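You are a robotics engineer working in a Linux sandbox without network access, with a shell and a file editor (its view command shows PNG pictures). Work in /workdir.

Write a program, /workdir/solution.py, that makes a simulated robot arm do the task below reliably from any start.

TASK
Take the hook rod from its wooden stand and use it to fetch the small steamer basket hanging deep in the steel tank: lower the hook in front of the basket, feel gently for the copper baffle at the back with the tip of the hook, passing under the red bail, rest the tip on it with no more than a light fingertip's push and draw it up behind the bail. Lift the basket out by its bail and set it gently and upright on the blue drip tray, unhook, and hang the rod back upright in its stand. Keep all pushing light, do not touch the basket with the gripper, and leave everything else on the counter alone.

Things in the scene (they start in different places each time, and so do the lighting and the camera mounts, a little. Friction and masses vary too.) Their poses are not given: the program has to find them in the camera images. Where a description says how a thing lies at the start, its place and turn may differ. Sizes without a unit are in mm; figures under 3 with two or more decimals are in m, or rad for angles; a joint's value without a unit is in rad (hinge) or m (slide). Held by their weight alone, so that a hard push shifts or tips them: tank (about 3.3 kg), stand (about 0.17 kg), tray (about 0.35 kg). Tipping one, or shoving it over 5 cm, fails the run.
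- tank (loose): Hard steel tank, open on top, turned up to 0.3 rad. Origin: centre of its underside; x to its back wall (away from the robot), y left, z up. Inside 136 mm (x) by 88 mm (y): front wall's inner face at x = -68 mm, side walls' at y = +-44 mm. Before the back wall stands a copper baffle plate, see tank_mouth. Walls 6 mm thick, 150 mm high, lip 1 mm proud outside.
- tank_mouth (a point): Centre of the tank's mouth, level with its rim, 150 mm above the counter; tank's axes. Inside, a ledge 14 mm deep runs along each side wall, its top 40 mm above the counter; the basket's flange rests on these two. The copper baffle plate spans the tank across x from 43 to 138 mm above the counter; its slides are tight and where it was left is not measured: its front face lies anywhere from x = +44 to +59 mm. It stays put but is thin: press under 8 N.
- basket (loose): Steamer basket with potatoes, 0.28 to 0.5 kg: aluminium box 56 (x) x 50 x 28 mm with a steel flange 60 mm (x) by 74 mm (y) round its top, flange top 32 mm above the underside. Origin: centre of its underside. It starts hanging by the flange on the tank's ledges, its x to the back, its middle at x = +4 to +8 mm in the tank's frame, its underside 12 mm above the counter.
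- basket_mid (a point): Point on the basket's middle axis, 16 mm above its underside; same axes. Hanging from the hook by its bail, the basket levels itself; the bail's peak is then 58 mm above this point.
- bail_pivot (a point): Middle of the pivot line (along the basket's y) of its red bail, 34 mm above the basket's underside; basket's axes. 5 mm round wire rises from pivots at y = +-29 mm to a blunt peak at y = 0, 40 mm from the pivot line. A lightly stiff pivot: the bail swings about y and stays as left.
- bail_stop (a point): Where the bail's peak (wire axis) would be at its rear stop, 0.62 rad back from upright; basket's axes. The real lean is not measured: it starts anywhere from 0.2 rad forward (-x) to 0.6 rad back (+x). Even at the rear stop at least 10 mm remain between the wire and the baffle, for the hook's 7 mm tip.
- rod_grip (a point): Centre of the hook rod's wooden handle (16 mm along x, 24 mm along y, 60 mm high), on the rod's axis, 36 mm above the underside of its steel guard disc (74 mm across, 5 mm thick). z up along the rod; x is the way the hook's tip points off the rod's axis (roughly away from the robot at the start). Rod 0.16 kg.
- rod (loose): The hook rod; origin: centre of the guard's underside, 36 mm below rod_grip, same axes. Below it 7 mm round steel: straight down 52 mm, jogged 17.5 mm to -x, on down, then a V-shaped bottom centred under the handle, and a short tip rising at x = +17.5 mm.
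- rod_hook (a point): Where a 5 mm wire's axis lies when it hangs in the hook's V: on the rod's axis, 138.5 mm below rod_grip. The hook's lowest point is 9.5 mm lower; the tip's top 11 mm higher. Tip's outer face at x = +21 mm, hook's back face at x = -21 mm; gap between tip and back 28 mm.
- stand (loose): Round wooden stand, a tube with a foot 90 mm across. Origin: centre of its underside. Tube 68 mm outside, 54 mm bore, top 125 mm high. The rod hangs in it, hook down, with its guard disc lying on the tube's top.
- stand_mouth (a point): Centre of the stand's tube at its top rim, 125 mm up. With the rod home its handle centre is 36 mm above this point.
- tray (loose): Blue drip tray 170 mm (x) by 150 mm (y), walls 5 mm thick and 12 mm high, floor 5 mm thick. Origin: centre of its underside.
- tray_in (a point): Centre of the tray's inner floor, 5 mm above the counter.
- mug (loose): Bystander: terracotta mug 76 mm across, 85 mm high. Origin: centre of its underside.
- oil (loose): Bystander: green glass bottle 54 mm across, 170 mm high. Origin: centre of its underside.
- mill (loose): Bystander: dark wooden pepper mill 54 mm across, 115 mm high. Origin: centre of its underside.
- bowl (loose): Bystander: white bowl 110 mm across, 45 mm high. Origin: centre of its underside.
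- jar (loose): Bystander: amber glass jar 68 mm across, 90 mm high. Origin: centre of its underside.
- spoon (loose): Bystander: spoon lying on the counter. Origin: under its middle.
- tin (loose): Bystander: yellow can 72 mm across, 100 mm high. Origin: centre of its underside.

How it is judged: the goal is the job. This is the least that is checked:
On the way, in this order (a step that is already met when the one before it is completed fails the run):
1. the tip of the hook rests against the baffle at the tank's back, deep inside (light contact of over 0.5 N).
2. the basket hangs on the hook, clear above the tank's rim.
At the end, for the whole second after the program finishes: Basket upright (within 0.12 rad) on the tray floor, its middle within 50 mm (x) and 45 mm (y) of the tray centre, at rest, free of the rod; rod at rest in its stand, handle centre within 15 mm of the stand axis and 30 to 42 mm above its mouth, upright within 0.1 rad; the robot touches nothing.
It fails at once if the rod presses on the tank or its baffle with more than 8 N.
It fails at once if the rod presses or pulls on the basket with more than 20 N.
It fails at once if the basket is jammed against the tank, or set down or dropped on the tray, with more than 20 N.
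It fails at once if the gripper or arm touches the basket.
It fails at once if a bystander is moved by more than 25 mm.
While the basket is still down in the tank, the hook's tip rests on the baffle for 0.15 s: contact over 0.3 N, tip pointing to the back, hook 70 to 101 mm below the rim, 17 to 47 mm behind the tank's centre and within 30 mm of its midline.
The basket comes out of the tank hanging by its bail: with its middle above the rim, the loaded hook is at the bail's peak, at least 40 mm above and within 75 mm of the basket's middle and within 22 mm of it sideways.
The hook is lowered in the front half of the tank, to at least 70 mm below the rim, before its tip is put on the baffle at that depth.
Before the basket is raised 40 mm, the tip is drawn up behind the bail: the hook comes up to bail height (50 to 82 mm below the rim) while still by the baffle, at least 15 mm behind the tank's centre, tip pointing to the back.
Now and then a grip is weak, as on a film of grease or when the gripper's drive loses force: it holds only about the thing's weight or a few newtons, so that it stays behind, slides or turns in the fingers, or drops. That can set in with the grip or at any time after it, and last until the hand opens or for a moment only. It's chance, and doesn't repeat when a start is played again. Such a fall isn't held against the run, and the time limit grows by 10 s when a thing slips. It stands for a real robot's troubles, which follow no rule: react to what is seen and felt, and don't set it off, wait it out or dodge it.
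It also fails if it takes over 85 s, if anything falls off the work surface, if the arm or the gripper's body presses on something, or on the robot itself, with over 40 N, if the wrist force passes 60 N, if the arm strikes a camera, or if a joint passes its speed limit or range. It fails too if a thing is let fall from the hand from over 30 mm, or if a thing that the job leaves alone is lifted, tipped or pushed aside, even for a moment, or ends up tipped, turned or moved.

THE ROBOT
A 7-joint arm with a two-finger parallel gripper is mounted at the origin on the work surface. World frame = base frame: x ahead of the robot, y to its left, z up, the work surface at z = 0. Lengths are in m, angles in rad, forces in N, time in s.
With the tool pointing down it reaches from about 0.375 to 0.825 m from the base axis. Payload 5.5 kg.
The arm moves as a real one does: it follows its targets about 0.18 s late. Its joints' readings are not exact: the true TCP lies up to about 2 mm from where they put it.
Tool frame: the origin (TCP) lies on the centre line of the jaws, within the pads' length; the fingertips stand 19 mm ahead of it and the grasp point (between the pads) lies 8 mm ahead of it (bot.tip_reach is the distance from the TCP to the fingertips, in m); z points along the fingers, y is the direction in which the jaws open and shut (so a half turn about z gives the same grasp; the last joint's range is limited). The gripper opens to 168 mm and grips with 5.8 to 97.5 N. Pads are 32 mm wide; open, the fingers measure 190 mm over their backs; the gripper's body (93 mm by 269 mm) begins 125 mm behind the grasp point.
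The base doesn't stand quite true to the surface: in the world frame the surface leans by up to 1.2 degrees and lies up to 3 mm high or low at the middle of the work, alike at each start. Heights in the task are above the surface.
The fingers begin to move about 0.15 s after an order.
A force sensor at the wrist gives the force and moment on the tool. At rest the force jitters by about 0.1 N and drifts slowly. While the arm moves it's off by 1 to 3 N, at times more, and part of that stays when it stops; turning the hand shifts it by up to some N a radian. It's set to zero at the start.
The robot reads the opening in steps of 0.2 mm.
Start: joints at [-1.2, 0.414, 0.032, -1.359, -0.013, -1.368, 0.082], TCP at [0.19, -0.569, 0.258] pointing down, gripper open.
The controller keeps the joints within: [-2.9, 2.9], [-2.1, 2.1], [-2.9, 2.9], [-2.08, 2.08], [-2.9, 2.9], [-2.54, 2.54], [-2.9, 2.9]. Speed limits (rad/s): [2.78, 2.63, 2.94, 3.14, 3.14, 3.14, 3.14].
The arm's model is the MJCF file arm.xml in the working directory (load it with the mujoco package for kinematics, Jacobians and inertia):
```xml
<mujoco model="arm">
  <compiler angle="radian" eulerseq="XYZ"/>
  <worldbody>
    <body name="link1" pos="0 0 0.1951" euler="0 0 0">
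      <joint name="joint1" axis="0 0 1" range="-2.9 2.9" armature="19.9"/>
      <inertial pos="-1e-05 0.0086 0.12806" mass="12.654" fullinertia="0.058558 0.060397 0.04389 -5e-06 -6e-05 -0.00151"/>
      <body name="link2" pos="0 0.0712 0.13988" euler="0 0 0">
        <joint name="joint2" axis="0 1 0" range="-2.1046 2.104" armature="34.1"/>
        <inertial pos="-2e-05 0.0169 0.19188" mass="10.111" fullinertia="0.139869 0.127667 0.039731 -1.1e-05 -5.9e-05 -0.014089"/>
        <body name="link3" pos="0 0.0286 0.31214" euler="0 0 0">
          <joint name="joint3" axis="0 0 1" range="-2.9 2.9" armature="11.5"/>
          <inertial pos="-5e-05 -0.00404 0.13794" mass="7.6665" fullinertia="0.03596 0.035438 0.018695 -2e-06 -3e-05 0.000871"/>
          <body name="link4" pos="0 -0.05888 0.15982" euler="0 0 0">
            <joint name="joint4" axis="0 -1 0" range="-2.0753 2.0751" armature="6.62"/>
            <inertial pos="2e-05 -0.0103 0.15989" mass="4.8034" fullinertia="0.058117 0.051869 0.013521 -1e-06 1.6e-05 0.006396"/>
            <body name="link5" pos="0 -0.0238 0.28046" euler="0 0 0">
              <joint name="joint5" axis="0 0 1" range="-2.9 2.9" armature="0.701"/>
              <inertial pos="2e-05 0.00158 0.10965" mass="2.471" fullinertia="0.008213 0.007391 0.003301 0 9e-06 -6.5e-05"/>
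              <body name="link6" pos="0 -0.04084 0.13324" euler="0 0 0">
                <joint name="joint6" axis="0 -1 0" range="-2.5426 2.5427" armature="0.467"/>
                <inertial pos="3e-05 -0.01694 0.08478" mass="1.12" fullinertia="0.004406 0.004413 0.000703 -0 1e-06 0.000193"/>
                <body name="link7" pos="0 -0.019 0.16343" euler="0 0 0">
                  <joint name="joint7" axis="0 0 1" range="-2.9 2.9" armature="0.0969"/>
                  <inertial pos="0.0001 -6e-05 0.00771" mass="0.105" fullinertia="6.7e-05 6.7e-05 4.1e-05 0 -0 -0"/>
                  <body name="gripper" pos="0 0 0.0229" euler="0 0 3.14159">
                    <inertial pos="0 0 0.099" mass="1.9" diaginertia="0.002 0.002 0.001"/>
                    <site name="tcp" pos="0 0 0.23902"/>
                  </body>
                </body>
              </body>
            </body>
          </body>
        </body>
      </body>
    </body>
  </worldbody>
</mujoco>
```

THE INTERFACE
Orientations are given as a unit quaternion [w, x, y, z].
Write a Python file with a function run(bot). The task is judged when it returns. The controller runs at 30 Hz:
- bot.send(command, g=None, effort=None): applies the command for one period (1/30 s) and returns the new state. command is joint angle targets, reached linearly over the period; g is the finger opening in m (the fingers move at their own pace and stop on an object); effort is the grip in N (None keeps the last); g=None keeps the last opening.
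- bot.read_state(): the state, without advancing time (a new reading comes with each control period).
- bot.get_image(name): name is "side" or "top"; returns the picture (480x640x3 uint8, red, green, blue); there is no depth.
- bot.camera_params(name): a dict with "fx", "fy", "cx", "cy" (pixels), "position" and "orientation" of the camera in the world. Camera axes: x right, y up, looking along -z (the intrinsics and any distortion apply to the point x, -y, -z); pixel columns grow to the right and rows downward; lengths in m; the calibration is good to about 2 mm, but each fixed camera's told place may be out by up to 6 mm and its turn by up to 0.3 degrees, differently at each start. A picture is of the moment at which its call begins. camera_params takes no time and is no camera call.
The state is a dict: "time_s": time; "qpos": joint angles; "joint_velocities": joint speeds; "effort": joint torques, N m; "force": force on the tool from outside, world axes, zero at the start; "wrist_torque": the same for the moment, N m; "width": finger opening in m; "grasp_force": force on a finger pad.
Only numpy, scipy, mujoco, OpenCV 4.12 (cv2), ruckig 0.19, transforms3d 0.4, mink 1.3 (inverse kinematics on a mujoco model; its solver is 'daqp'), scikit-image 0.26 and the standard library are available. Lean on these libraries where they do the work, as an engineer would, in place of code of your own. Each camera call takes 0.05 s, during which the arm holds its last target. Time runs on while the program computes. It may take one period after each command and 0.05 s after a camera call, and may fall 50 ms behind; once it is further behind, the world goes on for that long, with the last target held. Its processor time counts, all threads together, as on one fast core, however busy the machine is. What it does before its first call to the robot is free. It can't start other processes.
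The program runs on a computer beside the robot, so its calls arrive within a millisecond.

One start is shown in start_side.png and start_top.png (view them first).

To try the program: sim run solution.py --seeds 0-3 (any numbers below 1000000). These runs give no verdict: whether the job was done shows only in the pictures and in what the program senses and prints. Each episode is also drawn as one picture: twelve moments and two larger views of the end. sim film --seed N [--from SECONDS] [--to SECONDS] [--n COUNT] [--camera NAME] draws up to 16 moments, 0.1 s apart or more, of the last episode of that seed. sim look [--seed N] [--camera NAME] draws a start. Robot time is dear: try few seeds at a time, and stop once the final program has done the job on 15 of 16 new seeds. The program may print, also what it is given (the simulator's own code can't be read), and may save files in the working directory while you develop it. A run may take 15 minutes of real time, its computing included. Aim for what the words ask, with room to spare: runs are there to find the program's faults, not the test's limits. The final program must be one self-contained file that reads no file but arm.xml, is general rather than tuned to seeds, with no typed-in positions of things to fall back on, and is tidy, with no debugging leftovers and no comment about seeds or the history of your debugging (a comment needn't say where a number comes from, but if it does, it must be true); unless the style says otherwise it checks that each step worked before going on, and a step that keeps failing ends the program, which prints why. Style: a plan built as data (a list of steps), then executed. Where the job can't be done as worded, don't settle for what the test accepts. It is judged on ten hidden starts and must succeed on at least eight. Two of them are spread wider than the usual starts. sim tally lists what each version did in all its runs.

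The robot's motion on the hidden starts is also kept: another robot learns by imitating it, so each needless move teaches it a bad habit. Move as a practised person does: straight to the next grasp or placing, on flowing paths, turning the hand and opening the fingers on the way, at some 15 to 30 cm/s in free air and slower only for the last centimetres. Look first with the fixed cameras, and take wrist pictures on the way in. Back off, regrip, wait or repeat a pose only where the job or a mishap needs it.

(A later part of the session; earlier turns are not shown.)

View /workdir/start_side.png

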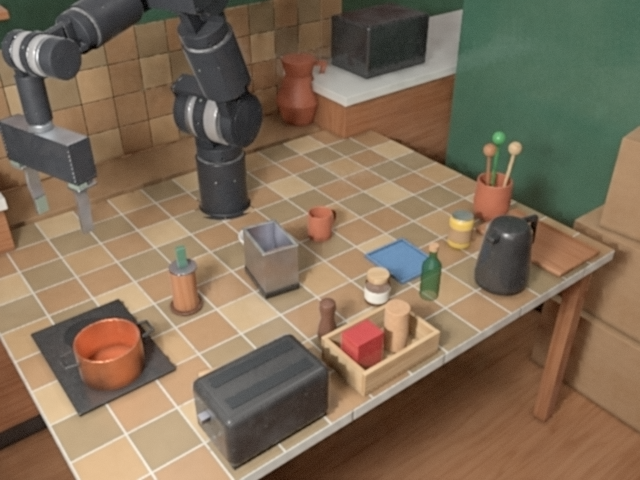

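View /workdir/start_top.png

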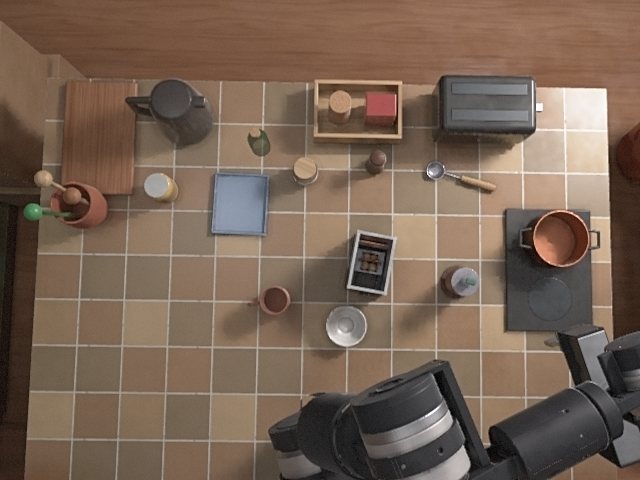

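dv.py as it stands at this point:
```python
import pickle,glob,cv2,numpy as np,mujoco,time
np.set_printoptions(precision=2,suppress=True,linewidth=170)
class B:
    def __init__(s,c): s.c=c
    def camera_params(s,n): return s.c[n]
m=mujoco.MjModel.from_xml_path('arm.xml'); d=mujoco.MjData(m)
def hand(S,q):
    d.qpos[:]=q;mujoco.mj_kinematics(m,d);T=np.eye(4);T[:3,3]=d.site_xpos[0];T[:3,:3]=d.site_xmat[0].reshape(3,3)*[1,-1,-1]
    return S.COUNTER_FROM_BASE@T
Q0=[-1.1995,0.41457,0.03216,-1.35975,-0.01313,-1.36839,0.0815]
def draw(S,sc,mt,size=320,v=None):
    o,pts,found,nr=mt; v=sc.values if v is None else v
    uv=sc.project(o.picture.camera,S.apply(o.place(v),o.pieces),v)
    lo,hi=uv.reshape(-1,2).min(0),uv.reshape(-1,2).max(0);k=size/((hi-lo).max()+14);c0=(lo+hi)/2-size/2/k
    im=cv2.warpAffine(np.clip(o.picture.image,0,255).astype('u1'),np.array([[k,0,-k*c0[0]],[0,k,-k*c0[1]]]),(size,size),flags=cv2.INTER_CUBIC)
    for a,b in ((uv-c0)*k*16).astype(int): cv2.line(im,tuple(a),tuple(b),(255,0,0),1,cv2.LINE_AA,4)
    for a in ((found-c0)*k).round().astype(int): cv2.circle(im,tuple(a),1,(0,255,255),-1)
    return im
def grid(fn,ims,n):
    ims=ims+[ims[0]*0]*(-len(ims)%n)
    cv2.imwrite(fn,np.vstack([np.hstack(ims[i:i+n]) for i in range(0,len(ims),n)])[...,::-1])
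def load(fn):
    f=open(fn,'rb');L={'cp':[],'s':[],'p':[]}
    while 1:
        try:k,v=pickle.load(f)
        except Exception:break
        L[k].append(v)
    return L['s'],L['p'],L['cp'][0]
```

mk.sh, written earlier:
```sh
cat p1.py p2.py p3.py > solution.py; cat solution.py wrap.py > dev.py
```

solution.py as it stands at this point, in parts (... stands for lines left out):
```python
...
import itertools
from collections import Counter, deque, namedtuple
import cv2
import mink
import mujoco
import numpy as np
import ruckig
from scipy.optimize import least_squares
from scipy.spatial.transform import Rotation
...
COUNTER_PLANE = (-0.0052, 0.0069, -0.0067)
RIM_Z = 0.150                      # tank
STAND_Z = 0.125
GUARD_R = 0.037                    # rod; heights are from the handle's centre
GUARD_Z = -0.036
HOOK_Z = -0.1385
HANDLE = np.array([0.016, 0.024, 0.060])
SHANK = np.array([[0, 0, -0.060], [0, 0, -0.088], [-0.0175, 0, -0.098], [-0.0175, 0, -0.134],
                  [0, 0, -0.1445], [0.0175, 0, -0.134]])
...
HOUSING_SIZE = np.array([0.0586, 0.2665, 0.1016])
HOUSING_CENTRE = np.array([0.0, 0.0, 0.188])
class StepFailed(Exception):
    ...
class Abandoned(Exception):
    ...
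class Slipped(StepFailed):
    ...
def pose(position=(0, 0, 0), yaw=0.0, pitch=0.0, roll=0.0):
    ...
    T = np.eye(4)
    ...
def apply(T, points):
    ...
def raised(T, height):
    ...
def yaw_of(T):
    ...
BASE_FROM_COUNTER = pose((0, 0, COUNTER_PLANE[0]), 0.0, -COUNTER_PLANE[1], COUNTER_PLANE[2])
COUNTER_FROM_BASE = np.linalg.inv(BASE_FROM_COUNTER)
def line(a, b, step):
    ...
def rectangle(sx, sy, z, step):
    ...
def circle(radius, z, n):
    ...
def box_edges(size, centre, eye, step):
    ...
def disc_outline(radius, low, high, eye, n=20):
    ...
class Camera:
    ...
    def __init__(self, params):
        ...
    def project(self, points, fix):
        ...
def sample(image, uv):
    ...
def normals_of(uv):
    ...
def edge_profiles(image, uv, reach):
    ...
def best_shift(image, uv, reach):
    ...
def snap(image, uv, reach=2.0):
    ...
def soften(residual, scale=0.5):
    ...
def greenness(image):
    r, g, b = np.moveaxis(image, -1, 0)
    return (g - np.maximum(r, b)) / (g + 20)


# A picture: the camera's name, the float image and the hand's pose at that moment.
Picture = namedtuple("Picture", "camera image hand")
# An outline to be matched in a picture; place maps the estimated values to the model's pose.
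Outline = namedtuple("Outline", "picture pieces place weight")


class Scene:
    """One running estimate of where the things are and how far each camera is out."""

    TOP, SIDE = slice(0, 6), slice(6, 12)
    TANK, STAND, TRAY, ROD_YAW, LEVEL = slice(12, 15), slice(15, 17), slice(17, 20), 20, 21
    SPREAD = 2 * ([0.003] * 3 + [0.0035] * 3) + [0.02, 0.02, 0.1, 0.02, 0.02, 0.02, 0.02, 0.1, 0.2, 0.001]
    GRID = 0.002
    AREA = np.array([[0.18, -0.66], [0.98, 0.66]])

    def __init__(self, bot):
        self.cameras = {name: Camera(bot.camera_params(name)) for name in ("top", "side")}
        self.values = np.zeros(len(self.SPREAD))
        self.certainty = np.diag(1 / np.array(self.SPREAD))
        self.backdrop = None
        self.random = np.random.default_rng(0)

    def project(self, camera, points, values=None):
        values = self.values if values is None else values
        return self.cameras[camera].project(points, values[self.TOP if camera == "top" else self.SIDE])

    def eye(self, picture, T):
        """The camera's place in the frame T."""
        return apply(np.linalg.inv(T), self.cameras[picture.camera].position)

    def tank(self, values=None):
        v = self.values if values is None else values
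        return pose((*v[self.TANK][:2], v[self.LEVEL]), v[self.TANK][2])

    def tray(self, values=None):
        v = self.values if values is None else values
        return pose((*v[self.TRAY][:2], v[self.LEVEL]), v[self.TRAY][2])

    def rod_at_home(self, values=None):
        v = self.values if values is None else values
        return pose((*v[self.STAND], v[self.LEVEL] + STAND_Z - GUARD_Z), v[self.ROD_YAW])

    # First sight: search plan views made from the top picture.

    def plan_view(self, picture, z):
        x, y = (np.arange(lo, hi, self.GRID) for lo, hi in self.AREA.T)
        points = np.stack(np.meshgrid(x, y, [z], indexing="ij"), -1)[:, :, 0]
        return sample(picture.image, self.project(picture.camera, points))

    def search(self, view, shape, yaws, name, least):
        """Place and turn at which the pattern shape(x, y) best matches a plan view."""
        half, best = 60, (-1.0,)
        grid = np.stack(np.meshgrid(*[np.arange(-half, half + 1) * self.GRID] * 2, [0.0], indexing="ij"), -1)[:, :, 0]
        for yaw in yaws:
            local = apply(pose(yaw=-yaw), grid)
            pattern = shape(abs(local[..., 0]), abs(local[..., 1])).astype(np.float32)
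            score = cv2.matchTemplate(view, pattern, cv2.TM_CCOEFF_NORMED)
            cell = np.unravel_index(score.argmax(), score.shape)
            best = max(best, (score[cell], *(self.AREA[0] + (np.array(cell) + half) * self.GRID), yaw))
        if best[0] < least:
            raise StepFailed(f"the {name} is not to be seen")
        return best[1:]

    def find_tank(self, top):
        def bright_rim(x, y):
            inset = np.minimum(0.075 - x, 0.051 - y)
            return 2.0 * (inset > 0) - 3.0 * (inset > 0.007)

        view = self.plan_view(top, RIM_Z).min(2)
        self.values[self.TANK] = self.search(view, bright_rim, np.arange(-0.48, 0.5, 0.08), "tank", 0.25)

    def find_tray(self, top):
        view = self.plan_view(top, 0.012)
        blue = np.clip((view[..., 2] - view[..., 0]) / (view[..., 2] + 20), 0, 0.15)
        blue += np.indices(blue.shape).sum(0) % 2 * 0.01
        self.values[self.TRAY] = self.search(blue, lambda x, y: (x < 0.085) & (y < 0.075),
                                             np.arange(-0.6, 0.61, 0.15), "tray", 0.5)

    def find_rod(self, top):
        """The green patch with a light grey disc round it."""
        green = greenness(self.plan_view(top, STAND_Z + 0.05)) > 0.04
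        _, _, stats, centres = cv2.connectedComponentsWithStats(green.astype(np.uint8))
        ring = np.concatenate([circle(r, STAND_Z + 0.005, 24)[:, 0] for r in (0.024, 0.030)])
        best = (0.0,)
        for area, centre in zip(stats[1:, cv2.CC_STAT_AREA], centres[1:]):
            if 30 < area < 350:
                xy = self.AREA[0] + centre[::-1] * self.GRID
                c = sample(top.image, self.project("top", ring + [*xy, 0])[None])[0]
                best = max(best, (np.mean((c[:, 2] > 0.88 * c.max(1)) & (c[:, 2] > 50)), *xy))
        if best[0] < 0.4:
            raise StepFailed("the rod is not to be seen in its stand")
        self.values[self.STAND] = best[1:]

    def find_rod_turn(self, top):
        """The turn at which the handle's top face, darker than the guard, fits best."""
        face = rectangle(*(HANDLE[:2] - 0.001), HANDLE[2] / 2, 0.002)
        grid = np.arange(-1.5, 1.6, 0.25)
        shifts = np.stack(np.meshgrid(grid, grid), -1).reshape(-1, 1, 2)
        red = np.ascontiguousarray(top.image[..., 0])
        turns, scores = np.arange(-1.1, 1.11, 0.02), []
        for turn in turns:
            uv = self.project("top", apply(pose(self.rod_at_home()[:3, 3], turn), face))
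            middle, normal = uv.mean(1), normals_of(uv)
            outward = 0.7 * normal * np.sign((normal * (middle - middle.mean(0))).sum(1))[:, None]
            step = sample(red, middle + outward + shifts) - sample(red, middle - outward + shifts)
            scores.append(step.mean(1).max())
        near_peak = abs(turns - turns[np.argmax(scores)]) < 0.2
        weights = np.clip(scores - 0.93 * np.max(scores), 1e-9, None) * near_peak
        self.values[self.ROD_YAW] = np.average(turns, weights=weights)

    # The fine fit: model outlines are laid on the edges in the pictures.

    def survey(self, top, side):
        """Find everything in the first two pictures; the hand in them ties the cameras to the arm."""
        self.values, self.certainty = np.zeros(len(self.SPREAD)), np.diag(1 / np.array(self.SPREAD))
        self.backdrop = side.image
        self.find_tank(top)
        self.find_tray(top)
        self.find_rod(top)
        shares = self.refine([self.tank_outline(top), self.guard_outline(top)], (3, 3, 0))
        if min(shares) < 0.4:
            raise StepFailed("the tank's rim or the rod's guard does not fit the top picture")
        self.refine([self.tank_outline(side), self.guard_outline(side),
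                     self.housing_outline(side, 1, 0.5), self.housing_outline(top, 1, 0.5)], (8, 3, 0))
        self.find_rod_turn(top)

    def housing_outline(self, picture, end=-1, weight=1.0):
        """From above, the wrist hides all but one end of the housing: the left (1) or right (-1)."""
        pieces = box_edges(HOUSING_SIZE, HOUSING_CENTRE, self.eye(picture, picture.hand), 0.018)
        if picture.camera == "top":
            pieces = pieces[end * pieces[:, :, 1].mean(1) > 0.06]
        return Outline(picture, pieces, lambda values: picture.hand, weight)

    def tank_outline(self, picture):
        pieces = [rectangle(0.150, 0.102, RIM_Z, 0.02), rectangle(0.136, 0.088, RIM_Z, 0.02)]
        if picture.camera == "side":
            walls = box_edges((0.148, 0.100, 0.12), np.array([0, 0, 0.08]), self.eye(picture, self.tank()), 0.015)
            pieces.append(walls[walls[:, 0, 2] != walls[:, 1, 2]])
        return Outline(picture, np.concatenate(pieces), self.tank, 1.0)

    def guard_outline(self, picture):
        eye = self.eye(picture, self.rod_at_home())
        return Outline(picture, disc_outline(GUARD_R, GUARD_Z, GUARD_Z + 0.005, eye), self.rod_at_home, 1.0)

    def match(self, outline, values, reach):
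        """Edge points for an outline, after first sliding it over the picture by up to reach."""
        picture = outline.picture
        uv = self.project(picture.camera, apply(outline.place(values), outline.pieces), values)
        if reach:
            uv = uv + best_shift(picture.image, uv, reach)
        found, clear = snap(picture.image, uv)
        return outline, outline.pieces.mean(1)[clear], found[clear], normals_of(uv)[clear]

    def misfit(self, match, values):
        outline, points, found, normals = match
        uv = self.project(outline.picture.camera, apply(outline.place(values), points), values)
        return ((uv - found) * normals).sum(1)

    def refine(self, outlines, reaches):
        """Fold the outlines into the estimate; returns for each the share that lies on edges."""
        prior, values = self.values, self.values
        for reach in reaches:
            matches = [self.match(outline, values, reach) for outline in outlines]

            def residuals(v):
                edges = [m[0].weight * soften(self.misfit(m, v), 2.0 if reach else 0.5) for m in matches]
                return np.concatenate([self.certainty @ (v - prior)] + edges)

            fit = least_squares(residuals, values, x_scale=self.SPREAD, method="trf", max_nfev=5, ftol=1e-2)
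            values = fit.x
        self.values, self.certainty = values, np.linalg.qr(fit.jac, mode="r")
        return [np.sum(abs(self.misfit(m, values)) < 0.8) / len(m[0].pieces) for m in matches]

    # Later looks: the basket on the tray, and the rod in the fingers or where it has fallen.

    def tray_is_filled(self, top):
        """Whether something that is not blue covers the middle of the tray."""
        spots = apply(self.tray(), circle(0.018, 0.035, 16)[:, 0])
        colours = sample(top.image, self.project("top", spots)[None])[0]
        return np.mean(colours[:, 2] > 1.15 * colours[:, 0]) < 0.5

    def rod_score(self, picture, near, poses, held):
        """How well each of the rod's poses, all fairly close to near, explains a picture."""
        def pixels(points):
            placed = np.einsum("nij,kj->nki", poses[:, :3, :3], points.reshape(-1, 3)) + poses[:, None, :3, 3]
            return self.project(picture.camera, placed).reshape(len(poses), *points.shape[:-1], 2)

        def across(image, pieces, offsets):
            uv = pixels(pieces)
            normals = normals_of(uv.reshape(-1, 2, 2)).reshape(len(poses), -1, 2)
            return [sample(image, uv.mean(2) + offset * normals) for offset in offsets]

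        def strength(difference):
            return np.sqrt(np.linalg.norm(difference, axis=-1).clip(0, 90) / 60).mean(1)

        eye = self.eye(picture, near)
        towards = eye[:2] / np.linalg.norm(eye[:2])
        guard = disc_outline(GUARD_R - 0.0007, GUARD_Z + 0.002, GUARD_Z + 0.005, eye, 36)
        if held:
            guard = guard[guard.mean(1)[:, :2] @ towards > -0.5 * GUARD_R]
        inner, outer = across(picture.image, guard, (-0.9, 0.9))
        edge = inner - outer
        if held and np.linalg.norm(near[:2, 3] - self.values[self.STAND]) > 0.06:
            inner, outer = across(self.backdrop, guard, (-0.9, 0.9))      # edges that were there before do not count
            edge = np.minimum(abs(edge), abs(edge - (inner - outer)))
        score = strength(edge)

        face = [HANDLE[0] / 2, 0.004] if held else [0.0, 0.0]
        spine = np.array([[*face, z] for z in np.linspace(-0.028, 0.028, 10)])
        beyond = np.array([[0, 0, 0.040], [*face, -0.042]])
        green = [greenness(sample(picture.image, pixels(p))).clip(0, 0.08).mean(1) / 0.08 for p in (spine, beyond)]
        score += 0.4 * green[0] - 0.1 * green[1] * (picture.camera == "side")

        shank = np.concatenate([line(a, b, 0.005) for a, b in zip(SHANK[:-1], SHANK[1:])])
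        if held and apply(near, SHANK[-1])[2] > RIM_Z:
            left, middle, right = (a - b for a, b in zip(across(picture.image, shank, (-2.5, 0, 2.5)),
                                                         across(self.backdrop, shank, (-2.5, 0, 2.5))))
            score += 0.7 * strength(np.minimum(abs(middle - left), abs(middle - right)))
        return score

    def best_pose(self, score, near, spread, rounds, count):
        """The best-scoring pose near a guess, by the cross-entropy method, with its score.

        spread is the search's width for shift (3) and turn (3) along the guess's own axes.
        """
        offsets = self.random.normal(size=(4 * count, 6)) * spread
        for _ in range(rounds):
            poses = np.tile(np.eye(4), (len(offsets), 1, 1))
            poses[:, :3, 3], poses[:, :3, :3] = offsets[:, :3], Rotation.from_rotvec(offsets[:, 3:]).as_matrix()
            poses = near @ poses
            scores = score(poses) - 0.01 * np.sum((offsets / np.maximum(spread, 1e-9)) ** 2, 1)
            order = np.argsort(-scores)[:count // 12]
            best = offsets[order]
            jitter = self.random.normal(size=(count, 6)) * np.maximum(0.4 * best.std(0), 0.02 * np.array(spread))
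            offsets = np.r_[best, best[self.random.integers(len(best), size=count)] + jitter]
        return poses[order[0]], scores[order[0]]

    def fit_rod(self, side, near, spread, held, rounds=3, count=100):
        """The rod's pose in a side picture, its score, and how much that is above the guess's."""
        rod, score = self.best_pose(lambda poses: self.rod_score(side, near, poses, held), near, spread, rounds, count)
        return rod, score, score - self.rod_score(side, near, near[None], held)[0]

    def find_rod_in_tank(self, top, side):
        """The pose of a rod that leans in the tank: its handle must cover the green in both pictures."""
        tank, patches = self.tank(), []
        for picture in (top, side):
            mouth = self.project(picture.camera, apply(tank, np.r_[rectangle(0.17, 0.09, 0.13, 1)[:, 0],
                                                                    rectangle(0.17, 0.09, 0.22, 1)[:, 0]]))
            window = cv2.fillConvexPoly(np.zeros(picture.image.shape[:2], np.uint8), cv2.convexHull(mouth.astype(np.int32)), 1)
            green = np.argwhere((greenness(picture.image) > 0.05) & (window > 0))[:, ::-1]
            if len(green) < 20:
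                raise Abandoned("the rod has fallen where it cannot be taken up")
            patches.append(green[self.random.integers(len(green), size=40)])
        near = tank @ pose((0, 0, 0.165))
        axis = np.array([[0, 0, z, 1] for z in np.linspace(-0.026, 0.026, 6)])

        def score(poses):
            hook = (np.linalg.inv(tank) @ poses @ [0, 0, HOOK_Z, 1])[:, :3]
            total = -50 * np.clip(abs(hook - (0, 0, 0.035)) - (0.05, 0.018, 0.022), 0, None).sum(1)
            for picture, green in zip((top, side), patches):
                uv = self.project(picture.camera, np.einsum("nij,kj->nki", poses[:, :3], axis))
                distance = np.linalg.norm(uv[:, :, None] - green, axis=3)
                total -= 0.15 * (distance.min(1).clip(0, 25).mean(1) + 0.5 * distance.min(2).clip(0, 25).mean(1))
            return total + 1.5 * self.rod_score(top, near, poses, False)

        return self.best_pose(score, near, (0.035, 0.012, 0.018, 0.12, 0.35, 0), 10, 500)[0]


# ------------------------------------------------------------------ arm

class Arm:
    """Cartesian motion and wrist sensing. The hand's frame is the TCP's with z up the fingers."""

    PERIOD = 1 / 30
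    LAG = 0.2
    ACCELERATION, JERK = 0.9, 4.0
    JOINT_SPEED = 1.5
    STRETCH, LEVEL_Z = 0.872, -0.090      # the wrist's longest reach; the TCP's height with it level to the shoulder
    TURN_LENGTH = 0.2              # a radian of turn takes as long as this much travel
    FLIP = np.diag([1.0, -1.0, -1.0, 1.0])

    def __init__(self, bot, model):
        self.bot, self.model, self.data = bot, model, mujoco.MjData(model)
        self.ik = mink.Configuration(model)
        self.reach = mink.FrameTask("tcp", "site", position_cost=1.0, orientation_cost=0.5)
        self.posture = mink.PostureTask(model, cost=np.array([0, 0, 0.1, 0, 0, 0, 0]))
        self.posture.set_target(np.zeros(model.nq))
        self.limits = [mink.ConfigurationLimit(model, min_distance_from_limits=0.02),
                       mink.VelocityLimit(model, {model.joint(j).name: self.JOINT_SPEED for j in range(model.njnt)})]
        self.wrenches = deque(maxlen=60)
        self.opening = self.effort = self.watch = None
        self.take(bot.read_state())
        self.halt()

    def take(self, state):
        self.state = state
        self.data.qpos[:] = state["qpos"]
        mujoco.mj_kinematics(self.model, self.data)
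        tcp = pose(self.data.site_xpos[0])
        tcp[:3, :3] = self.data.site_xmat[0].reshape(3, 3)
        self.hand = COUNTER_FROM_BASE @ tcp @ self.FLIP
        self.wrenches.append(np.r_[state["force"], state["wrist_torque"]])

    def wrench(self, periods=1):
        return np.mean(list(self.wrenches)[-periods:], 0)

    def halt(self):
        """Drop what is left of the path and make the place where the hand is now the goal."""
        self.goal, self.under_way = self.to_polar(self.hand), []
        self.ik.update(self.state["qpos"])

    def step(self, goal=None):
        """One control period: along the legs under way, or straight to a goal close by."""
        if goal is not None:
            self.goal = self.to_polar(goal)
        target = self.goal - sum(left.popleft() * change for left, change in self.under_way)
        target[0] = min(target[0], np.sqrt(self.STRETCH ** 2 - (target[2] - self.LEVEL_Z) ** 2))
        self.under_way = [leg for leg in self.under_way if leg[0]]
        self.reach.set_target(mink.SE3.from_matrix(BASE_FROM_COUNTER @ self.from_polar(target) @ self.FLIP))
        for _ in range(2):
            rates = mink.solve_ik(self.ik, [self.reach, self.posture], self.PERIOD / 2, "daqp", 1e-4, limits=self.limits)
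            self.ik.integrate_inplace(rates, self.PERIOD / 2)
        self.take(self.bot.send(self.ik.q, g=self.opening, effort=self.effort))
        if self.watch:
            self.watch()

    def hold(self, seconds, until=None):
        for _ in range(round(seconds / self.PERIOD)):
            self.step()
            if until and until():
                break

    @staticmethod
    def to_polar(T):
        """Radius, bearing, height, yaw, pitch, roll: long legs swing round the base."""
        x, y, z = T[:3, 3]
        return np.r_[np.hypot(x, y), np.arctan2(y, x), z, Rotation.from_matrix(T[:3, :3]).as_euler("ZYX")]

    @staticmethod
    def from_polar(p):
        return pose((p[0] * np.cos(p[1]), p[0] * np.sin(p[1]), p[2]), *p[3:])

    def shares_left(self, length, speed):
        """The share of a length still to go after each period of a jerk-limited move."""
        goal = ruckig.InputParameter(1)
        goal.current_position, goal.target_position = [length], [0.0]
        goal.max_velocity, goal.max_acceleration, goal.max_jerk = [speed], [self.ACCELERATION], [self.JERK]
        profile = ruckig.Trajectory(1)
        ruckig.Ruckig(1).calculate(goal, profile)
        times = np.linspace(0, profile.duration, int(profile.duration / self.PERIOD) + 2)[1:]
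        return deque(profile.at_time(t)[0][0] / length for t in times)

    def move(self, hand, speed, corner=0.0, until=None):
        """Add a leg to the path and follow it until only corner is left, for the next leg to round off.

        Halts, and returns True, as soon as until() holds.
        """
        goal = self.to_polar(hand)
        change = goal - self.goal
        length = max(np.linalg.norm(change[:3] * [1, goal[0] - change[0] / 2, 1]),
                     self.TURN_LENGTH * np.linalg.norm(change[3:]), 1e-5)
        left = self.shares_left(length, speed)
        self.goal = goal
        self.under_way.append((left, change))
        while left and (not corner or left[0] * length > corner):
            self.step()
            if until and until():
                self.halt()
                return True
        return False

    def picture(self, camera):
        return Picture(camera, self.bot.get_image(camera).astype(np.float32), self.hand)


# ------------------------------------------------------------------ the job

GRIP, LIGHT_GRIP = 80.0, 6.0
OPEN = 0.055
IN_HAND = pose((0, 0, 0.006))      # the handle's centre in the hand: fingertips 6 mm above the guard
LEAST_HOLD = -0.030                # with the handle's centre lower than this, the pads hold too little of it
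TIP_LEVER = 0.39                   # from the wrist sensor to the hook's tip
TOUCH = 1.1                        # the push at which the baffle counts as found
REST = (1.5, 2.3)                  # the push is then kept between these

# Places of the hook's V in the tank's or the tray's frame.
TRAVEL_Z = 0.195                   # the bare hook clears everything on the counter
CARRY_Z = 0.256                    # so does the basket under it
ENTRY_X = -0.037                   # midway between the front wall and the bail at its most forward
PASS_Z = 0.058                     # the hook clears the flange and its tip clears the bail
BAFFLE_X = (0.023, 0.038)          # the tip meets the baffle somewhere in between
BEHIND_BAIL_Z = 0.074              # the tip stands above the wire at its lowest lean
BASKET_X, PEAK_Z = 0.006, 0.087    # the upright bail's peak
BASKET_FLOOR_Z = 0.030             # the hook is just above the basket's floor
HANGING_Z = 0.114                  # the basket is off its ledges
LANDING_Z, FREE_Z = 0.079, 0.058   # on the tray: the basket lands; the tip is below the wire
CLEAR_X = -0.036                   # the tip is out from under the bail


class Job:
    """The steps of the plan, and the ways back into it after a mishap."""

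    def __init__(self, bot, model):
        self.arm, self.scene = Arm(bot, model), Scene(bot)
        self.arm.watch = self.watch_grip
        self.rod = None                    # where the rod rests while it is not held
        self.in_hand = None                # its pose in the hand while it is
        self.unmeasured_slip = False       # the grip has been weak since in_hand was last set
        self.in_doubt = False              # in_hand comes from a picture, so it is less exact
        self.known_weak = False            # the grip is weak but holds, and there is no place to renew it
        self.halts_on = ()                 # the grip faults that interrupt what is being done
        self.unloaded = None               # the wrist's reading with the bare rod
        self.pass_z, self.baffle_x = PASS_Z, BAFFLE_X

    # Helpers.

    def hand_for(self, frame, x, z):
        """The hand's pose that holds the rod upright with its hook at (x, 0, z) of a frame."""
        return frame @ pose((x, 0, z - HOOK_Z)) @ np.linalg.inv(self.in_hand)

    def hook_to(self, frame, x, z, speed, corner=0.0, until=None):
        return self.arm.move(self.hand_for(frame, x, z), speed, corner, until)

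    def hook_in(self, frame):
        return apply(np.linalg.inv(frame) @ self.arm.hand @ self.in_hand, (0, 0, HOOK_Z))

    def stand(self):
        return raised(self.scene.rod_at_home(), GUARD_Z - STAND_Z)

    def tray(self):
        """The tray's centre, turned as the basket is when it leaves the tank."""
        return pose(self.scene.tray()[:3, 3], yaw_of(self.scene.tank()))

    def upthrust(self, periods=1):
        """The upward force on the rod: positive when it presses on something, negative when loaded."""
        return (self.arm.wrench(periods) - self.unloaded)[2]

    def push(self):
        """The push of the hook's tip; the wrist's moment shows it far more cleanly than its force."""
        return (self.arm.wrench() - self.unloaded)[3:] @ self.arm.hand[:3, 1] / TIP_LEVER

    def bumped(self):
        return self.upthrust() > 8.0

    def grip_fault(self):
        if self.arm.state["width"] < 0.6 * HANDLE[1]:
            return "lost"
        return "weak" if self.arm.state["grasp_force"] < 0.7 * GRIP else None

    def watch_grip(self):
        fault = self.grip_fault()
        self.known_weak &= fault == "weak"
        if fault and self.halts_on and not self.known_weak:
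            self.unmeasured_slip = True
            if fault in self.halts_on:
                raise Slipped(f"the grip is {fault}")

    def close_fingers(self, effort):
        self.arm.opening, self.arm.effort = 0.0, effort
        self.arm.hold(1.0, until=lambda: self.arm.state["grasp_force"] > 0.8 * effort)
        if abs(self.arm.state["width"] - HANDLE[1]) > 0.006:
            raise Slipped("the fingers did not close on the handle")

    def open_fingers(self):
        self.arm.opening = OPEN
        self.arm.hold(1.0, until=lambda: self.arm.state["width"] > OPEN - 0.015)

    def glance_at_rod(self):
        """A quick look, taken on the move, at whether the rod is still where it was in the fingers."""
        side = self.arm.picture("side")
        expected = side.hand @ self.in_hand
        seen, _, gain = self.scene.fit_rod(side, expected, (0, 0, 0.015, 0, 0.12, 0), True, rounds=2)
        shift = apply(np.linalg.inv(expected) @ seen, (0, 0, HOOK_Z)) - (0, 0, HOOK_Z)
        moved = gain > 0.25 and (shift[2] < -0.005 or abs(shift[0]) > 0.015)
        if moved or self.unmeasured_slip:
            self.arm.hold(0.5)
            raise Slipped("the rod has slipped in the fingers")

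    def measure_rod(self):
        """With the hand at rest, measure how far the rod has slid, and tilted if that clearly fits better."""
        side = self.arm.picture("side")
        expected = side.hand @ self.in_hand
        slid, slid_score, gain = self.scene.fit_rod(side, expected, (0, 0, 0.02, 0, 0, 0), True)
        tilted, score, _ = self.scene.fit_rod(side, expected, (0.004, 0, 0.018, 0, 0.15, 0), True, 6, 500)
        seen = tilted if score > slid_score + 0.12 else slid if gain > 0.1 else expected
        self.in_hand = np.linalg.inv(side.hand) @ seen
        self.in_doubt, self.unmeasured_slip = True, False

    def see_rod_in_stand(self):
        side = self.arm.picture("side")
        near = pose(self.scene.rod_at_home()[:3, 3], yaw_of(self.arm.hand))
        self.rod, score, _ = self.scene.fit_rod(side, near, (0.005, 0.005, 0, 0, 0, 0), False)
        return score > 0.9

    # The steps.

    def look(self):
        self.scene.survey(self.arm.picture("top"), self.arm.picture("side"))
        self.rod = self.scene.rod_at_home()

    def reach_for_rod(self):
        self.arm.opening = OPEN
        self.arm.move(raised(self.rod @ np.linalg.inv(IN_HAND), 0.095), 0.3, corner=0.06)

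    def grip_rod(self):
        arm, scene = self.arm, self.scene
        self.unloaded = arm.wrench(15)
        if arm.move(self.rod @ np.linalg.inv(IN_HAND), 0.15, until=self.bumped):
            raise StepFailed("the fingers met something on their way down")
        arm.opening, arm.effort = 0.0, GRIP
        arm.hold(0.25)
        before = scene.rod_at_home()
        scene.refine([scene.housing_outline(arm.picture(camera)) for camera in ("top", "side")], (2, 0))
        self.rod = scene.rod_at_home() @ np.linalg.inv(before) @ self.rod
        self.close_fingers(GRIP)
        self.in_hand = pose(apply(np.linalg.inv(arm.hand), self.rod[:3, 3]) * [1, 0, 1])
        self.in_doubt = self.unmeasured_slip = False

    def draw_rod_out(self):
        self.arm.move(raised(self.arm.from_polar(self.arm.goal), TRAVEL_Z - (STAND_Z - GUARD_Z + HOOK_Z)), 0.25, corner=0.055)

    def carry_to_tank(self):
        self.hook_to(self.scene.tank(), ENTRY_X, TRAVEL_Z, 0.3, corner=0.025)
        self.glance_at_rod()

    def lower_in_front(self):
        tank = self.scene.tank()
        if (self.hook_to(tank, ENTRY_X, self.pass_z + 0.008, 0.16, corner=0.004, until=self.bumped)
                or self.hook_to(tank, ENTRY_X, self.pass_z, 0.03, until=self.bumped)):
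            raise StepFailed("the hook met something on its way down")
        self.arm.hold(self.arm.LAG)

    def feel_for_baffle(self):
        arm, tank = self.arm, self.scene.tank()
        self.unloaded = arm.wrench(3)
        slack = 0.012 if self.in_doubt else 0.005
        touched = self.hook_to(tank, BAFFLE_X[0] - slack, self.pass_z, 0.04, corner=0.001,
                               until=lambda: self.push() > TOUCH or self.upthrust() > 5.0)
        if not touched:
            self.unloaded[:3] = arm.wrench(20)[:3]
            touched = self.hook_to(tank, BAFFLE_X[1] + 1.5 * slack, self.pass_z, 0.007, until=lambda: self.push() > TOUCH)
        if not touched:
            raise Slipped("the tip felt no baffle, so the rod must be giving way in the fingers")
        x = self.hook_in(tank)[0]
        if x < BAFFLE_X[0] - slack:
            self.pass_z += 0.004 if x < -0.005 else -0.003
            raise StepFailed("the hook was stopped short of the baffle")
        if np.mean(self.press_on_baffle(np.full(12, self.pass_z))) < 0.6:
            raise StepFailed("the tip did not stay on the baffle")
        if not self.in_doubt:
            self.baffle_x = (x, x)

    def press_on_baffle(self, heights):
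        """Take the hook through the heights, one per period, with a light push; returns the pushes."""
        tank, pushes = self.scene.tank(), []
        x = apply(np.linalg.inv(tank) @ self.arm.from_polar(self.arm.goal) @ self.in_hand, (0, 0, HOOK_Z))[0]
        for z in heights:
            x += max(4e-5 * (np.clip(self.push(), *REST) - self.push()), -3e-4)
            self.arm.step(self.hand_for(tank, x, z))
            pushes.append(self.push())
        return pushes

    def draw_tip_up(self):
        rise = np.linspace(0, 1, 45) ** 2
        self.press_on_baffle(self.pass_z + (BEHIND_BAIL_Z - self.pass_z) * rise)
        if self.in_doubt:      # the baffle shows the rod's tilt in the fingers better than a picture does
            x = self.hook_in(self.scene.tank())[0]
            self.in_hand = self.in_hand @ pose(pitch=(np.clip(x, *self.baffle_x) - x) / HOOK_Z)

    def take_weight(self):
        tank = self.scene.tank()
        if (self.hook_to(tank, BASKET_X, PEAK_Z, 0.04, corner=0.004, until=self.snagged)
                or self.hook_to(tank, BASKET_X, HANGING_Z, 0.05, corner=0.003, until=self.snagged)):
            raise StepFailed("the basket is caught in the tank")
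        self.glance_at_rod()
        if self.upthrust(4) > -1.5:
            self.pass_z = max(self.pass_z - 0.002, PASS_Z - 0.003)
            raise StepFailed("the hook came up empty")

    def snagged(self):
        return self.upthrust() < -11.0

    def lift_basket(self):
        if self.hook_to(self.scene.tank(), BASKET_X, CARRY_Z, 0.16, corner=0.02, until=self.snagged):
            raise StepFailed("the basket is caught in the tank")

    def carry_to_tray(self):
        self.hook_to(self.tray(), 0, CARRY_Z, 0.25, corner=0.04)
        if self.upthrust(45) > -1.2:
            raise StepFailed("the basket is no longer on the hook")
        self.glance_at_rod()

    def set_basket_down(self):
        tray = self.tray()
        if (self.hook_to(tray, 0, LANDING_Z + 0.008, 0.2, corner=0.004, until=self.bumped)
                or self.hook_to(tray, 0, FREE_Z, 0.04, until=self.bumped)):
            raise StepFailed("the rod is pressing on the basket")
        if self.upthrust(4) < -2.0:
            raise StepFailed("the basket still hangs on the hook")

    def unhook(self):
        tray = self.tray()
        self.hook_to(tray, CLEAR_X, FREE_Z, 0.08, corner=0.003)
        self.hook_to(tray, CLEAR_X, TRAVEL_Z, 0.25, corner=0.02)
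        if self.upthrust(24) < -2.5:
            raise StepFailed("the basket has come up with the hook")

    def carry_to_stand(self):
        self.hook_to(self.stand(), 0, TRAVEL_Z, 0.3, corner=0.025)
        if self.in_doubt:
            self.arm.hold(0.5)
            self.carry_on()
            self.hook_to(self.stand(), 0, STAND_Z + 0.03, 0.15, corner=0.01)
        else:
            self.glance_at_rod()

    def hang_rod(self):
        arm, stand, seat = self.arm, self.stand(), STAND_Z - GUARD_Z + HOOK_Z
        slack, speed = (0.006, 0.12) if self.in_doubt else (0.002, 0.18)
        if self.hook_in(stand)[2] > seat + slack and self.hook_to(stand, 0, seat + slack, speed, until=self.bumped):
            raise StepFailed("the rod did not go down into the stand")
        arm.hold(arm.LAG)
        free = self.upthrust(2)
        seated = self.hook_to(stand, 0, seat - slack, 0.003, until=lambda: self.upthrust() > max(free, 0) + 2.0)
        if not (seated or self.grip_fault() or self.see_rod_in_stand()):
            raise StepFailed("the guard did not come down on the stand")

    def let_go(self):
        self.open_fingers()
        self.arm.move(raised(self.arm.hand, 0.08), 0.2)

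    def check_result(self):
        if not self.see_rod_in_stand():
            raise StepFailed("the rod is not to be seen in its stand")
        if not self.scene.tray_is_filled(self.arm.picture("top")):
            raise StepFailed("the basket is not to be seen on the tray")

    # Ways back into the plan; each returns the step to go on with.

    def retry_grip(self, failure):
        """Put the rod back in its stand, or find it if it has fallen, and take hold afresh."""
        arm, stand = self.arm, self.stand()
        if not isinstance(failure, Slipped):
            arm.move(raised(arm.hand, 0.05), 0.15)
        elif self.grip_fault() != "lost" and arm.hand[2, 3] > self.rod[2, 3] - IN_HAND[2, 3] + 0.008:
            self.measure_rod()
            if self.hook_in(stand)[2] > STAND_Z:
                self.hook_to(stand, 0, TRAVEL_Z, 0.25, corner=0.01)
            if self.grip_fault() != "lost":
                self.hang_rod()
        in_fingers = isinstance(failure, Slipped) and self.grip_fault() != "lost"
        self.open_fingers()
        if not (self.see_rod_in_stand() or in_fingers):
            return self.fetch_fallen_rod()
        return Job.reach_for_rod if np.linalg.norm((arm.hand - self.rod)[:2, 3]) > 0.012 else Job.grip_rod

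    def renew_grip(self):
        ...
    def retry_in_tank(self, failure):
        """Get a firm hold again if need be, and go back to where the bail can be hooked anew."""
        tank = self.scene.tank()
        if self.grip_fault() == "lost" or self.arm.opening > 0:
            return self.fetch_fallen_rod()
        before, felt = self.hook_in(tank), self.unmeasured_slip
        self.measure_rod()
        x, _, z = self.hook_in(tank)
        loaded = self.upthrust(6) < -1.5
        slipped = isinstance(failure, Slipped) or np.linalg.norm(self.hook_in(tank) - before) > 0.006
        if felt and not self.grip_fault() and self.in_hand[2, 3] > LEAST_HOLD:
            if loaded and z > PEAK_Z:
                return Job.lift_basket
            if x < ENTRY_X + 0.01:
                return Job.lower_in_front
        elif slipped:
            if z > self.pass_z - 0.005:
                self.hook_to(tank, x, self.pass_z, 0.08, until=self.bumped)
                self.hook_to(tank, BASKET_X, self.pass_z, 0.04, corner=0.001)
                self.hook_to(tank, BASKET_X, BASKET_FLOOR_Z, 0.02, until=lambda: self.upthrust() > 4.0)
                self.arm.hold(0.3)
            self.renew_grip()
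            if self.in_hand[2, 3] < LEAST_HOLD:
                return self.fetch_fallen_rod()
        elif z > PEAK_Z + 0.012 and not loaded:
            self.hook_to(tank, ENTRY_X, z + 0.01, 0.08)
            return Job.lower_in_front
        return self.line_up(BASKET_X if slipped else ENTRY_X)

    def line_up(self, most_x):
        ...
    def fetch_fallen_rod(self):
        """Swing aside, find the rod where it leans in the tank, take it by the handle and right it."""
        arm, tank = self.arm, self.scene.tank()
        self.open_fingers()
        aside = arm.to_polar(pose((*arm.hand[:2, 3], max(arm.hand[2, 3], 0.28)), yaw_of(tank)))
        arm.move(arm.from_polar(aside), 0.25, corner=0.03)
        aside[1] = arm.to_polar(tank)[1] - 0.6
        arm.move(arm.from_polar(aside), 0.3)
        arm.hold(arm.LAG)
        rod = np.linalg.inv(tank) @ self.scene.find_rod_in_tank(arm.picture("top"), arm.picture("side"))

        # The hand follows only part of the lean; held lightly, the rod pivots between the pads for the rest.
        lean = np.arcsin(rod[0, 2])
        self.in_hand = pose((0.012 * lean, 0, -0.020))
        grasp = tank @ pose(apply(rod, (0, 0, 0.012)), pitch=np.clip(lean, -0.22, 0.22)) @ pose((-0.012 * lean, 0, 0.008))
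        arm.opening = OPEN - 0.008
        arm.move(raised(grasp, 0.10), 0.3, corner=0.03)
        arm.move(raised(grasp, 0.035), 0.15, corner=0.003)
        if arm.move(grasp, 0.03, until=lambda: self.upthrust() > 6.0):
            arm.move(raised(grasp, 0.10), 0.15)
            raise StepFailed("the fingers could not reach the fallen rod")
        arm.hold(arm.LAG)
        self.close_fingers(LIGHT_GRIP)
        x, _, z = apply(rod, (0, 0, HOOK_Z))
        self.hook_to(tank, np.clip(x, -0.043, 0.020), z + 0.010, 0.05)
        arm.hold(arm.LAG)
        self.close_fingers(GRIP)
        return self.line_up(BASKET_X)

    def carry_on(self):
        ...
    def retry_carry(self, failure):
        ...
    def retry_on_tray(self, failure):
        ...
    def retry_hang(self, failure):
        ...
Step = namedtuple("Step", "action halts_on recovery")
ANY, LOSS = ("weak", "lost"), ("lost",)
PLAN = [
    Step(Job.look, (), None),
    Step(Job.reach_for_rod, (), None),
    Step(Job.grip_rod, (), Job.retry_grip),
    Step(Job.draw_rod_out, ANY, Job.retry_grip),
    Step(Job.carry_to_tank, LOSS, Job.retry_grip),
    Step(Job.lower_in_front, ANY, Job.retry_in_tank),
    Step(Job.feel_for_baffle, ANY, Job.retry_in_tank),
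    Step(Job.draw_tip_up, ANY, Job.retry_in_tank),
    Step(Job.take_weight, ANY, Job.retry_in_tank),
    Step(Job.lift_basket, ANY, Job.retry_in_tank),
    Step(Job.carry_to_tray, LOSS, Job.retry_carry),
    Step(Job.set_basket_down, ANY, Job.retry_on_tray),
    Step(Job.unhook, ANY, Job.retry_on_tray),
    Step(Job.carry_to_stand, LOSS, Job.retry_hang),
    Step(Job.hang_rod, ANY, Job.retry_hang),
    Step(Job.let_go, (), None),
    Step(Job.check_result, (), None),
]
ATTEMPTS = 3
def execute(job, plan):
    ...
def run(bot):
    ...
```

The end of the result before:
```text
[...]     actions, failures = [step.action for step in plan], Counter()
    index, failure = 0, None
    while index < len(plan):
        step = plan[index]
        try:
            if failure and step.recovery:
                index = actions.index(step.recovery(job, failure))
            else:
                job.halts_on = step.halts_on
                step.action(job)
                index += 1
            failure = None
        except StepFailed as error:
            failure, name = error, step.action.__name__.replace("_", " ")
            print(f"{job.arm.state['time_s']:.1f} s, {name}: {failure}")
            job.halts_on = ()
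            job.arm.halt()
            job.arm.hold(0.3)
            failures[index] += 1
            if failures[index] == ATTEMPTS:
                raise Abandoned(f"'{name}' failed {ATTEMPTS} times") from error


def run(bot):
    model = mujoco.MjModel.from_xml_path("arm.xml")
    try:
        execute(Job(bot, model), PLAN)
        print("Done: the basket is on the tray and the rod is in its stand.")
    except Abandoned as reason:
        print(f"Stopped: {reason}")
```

```bash
cd /workdir; cat > t7.py <<'E'
from dv import *
import solution as S
D=[pickle.load(open(f,'rb')) for f in sorted(glob.glob('caps/*.pkl'))]
mt=cv2.matchTemplate;rec=[]
def spy(*a): r=mt(*a);rec.append(r);return r
cv2.matchTemplate=spy
def two():
    m=np.max(rec,0);rec.clear();c=np.unravel_index(m.argmax(),m.shape);b=m[c];m[max(c[0]-50,0):c[0]+50,max(c[1]-50,0):c[1]+50]=0;return b,m.max(),*(S.Scene.AREA[0]+(np.array(np.unravel_index(m.argmax(),m.shape))+60)*.002)
def rim(a,b):
    def f(x,y):
        i=np.minimum(.075-x,.051-y);return a*(i>0)-(a+b)*(i>.007)
    return f
for name,g,sh in (('base',lambda v:v.min(2),rim(2,1)),('rim4',lambda v:v.min(2),rim(4,1)),('hp',lambda v:v.min(2)-cv2.GaussianBlur(v.min(2),(0,0),6),rim(3,.5)),('hp2',lambda v:v.min(2)-.7*cv2.GaussianBlur(v.min(2),(0,0),8),rim(3,1))):
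  R=[]
  for d_ in D:
    sc=S.Scene(B({n:d_[n+'_p'] for n in('top','side')}))
    top=S.Picture('top',d_['top'][0].astype('f4'),None)
    sc.search(g(sc.plan_view(top,.15)),sh,np.arange(-.48,.5,.08),'t',0);R.append(two())
  R=np.array(R);print(name,R[:,0].min(),R[:,1].max(),(R[:,0]/R[:,1]).min(),R[:4,2:].ravel())
E
python t7.py
```

```text
base 0.6563927531242371 0.5136198401451111 1.3725783502150546 [ 0.85 -0.13  0.85 -0.14  0.86 -0.15  0.86 -0.14]
rim4 0.6248793601989746 0.5259537100791931 1.31889522345302 [ 0.85 -0.13  0.85 -0.14  0.86 -0.15  0.86 -0.14]
hp 0.6422654390335083 0.5699337720870972 1.1410587558835052 [ 0.85 -0.13  0.85 -0.14  0.86 -0.15  0.86 -0.14]
hp2 0.6619994640350342 0.5634124875068665 1.1996690185329943 [ 0.85 -0.13  0.85 -0.14  0.86 -0.15  0.86 -0.14]
```

```bash
cd /workdir; sed -i "s/^for name,g,sh in .*/for name,g,sh in [(k,(lambda k:lambda v:np.clip(v.min(2)-k*np.ptp(v,axis=2),0,None))(k),rim(2,1)) for k in (.5,1,1.5)]+[('floor',lambda v:np.maximum(v.min(2)-np.ptp(v,axis=2),50),rim(4,1))]:/" t7.py; python t7.py
```

```text
0.5 0.6145293116569519 0.6074033975601196 1.0854951917160802 [ 0.85 -0.13  0.85 -0.14  0.86 -0.15  0.86 -0.14]
1 0.564108669757843 0.6149394512176514 1.0087957978368072 [ 0.85 -0.13  0.85 -0.14  0.86 -0.15  0.86 -0.14]
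1.5 0.4928165078163147 0.5512457489967346 1.0008212383407487 [ 0.85 -0.13  0.85 -0.14  0.86 -0.15  0.86 -0.14]
floor 0.6358129382133484 0.6293094754219055 1.080440243715205 [ 0.85 -0.13  0.85 -0.14  0.86 -0.15  0.4   0.46]
```

```bash
cd /workdir; python - <<'E'
s=open('p1.py').read()
s=s.replace("    AREA = np.array([[0.18, -0.66], [0.98, 0.66]])","    AREA = np.array([[0.18, -0.66], [0.91, 0.66]])      # what the arm can reach, with a margin for the patterns")
s=s.replace("    TOP, SIDE = slice","    # The estimated values (LEVEL is the counter's height error), and how far each may be from its first guess.\n    TOP, SIDE = slice")
s=s.replace("% 2 * 0.01\n","% 2 * 0.01      # keeps the correlation defined where nothing is blue\n")
s=s.replace("        grid = np.stack(np.meshgrid(*[np.arange(-half, half + 1) * self.GRID] * 2, [0.0], indexing=\"ij\"), -1)[:, :, 0]","        span = np.arange(-half, half + 1) * self.GRID\n        grid = np.stack(np.meshgrid(span, span, [0.0], indexing=\"ij\"), -1)[:, :, 0]")
s=s.replace('''            mouth = self.project(picture.camera, apply(tank, np.r_[rectangle(0.17, 0.09, 0.13, 1)[:, 0],
                                                                    rectangle(0.17, 0.09, 0.22, 1)[:, 0]]))
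            window = cv2.fillConvexPoly(np.zeros(picture.image.shape[:2], np.uint8), cv2.convexHull(mouth.astype(np.int32)), 1)
''','''            hull = cv2.convexHull(self.project(picture.camera, mouth).astype(np.int32))
            window = cv2.fillConvexPoly(np.zeros(picture.image.shape[:2], np.uint8), hull, 1)
''').replace("        tank, patches = self.tank(), []\n","        tank, patches = self.tank(), []\n        mouth = apply(tank, list(itertools.product((-0.085, 0.085), (-0.045, 0.045), (0.13, 0.22))))\n")
s=s.replace('''            return self.project(picture.camera, placed).reshape''','''            return self.project(picture.camera, placed).reshape''')
s=s.replace('''all fairly close to near, explains a picture."""''','''all fairly close to near, explains a picture.

        The score adds up the guard's rim, the handle's green and, for a rod held clear of the tank, its shank.
        """''')
s=s.replace('''            inner, outer = across(self.backdrop, guard, (-0.9, 0.9))      # edges that were there before do not count
''','''            # Edges that were already in the first picture do not count.
            inner, outer = across(self.backdrop, guard, (-0.9, 0.9))
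''')
open('p1.py','w').write(s)
s=open('p2.py').read()
s=s.replace("    STRETCH, LEVEL_Z = 0.872, -0.090      # the wrist's longest reach; the TCP's height with it level to the shoulder\n","    STRETCH = 0.872                # the furthest the wrist is taken from the shoulder\n    LEVEL_Z = -0.090               # the TCP's height when the wrist is level with the shoulder\n")
s=s.replace('''            rates = mink.solve_ik(self.ik, [self.reach, self.posture], self.PERIOD / 2, "daqp", 1e-4, limits=self.limits)''','''            rates = mink.solve_ik(self.ik, [self.reach, self.posture], self.PERIOD / 2, "daqp", 1e-4,
                                  limits=self.limits)''')
open('p2.py','w').write(s)
s=open('p3.py').read()
s=s.replace('''        self.arm.hold(1.0, until=lambda: self.arm.state["grasp_force"] > 0.8 * effort)
''','''        self.arm.hold(1.0, until=lambda: self.arm.state["grasp_force"] > min(0.8 * effort, 1.3 * LIGHT_GRIP))
        self.arm.hold(0.07)
''')
s=s.replace("        self.arm.move(raised(self.arm.from_polar(self.arm.goal), TRAVEL_Z - (STAND_Z - GUARD_Z + HOOK_Z)), 0.25, corner=0.055)","        self.arm.move(raised(self.arm.from_polar(self.arm.goal), TRAVEL_Z - SEAT_Z), 0.25, corner=0.055)")
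s=s.replace("# Places of the hook's V in the tank's or the tray's frame.\n","# Places of the hook's V in the frame of the stand, the tank or the tray.\nSEAT_Z = STAND_Z - GUARD_Z + HOOK_Z   # the guard lies on the stand\n")
s=s.replace("arm, stand, seat = self.arm, self.stand(), STAND_Z - GUARD_Z + HOOK_Z","arm, stand = self.arm, self.stand()").replace("seat + slack","SEAT_Z + slack").replace("seat - slack","SEAT_Z - slack")
s=s.replace("            touched = self.hook_to(tank, BAFFLE_X[1] + 1.5 * slack, self.pass_z, 0.007, until=","            touched = self.hook_to(tank, BAFFLE_X[1] + 1.5 * slack, self.pass_z, 0.007,\n                                   until=")
s=s.replace("        grasp = tank @ pose(apply(rod, (0, 0, 0.012)), pitch=np.clip(lean, -0.22, 0.22)) @ pose((-0.012 * lean, 0, 0.008))","        pads = pose(apply(rod, (0, 0, 0.012)), pitch=np.clip(lean, -0.22, 0.22))\n        grasp = tank @ pads @ pose((-0.012 * lean, 0, 0.008))")
s=s.replace('''    def snagged(self):
        return self.upthrust() < -11.0

''','').replace('''    def grip_fault(self):''','''    def snagged(self):
        return self.upthrust() < -11.0

    def grip_fault(self):''')
s=s.replace("# Ways back into the plan; each returns the step to go on with.","# Recovery after a mishap; the retry_ methods return the step to go on with.")
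s=s.replace('''        if felt and not self.grip_fault() and self.in_hand[2, 3] > LEAST_HOLD:
''','''        firm_again = felt and not self.grip_fault() and self.in_hand[2, 3] > LEAST_HOLD
        if firm_again:
''')
open('p3.py','w').write(s)
E
sh mk.sh; awk 'length>120{print FILENAME": "FNR}' solution.py; wc -l solution.py; sim run solution.py --seeds 100-107 | grep -v drawn
```

```text
1040 solution.py
seed 100: ran (27.65 s, 0.22 s of it while the program computed)
  peaks (forces smoothed over 0.04 s; joint_speed as a share of its limit): {'wrist_N': 8.5, 'joint_speed': 0.18}
  printed:
    Done: the basket is on the tray and the rod is in its stand.
seed 101: ran (27.82 s, 0.18 s of it while the program computed)
  peaks (forces smoothed over 0.04 s; joint_speed as a share of its limit): {'wrist_N': 8.95, 'joint_speed': 0.19}
  printed:
    Done: the basket is on the tray and the rod is in its stand.
seed 102: ran (28.31 s, 0.21 s of it while the program computed)
  peaks (forces smoothed over 0.04 s; joint_speed as a share of its limit): {'wrist_N': 8.58, 'joint_speed': 0.25}
  printed:
    Done: the basket is on the tray and the rod is in its stand.
seed 103: ran (29.17 s, 0.2 s of it while the program computed)
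  peaks (forces smoothed over 0.04 s; joint_speed as a share of its limit): {'wrist_N': 9.04, 'joint_speed': 0.29}
  printed:
    Done: the basket is on the tray and the rod is in its stand.
seed 104: ran (29.83 s, 0.2 s of it while the program computed)
  peaks (forces smoothed over 0.04 s; joint_speed as a share of its limit): {'wrist_N': 7.08, 'joint_speed': 0.21}
  printed:
    Done: the basket is on the tray and the rod is in its stand.
seed 105: ran (25.96 s, 0.19 s of it while the program computed)
  peaks (forces smoothed over 0.04 s; joint_speed as a share of its limit): {'wrist_N': 9.43, 'joint_speed': 0.23}
  printed:
    Done: the basket is on the tray and the rod is in its stand.
seed 106: ran (28.38 s, 0.18 s of it while the program computed)
  peaks (forces smoothed over 0.04 s; joint_speed as a share of its limit): {'wrist_N': 8.03, 'joint_speed': 0.31}
  printed:
    Done: the basket is on the tray and the rod is in its stand.
seed 107: ran (26.07 s, 0.2 s of it while the program computed)
  peaks (forces smoothed over 0.04 s; joint_speed as a share of its limit): {'wrist_N': 8.46, 'joint_speed': 0.21}
  printed:
    Done: the basket is on the tray and the rod is in its stand.
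8 run
```

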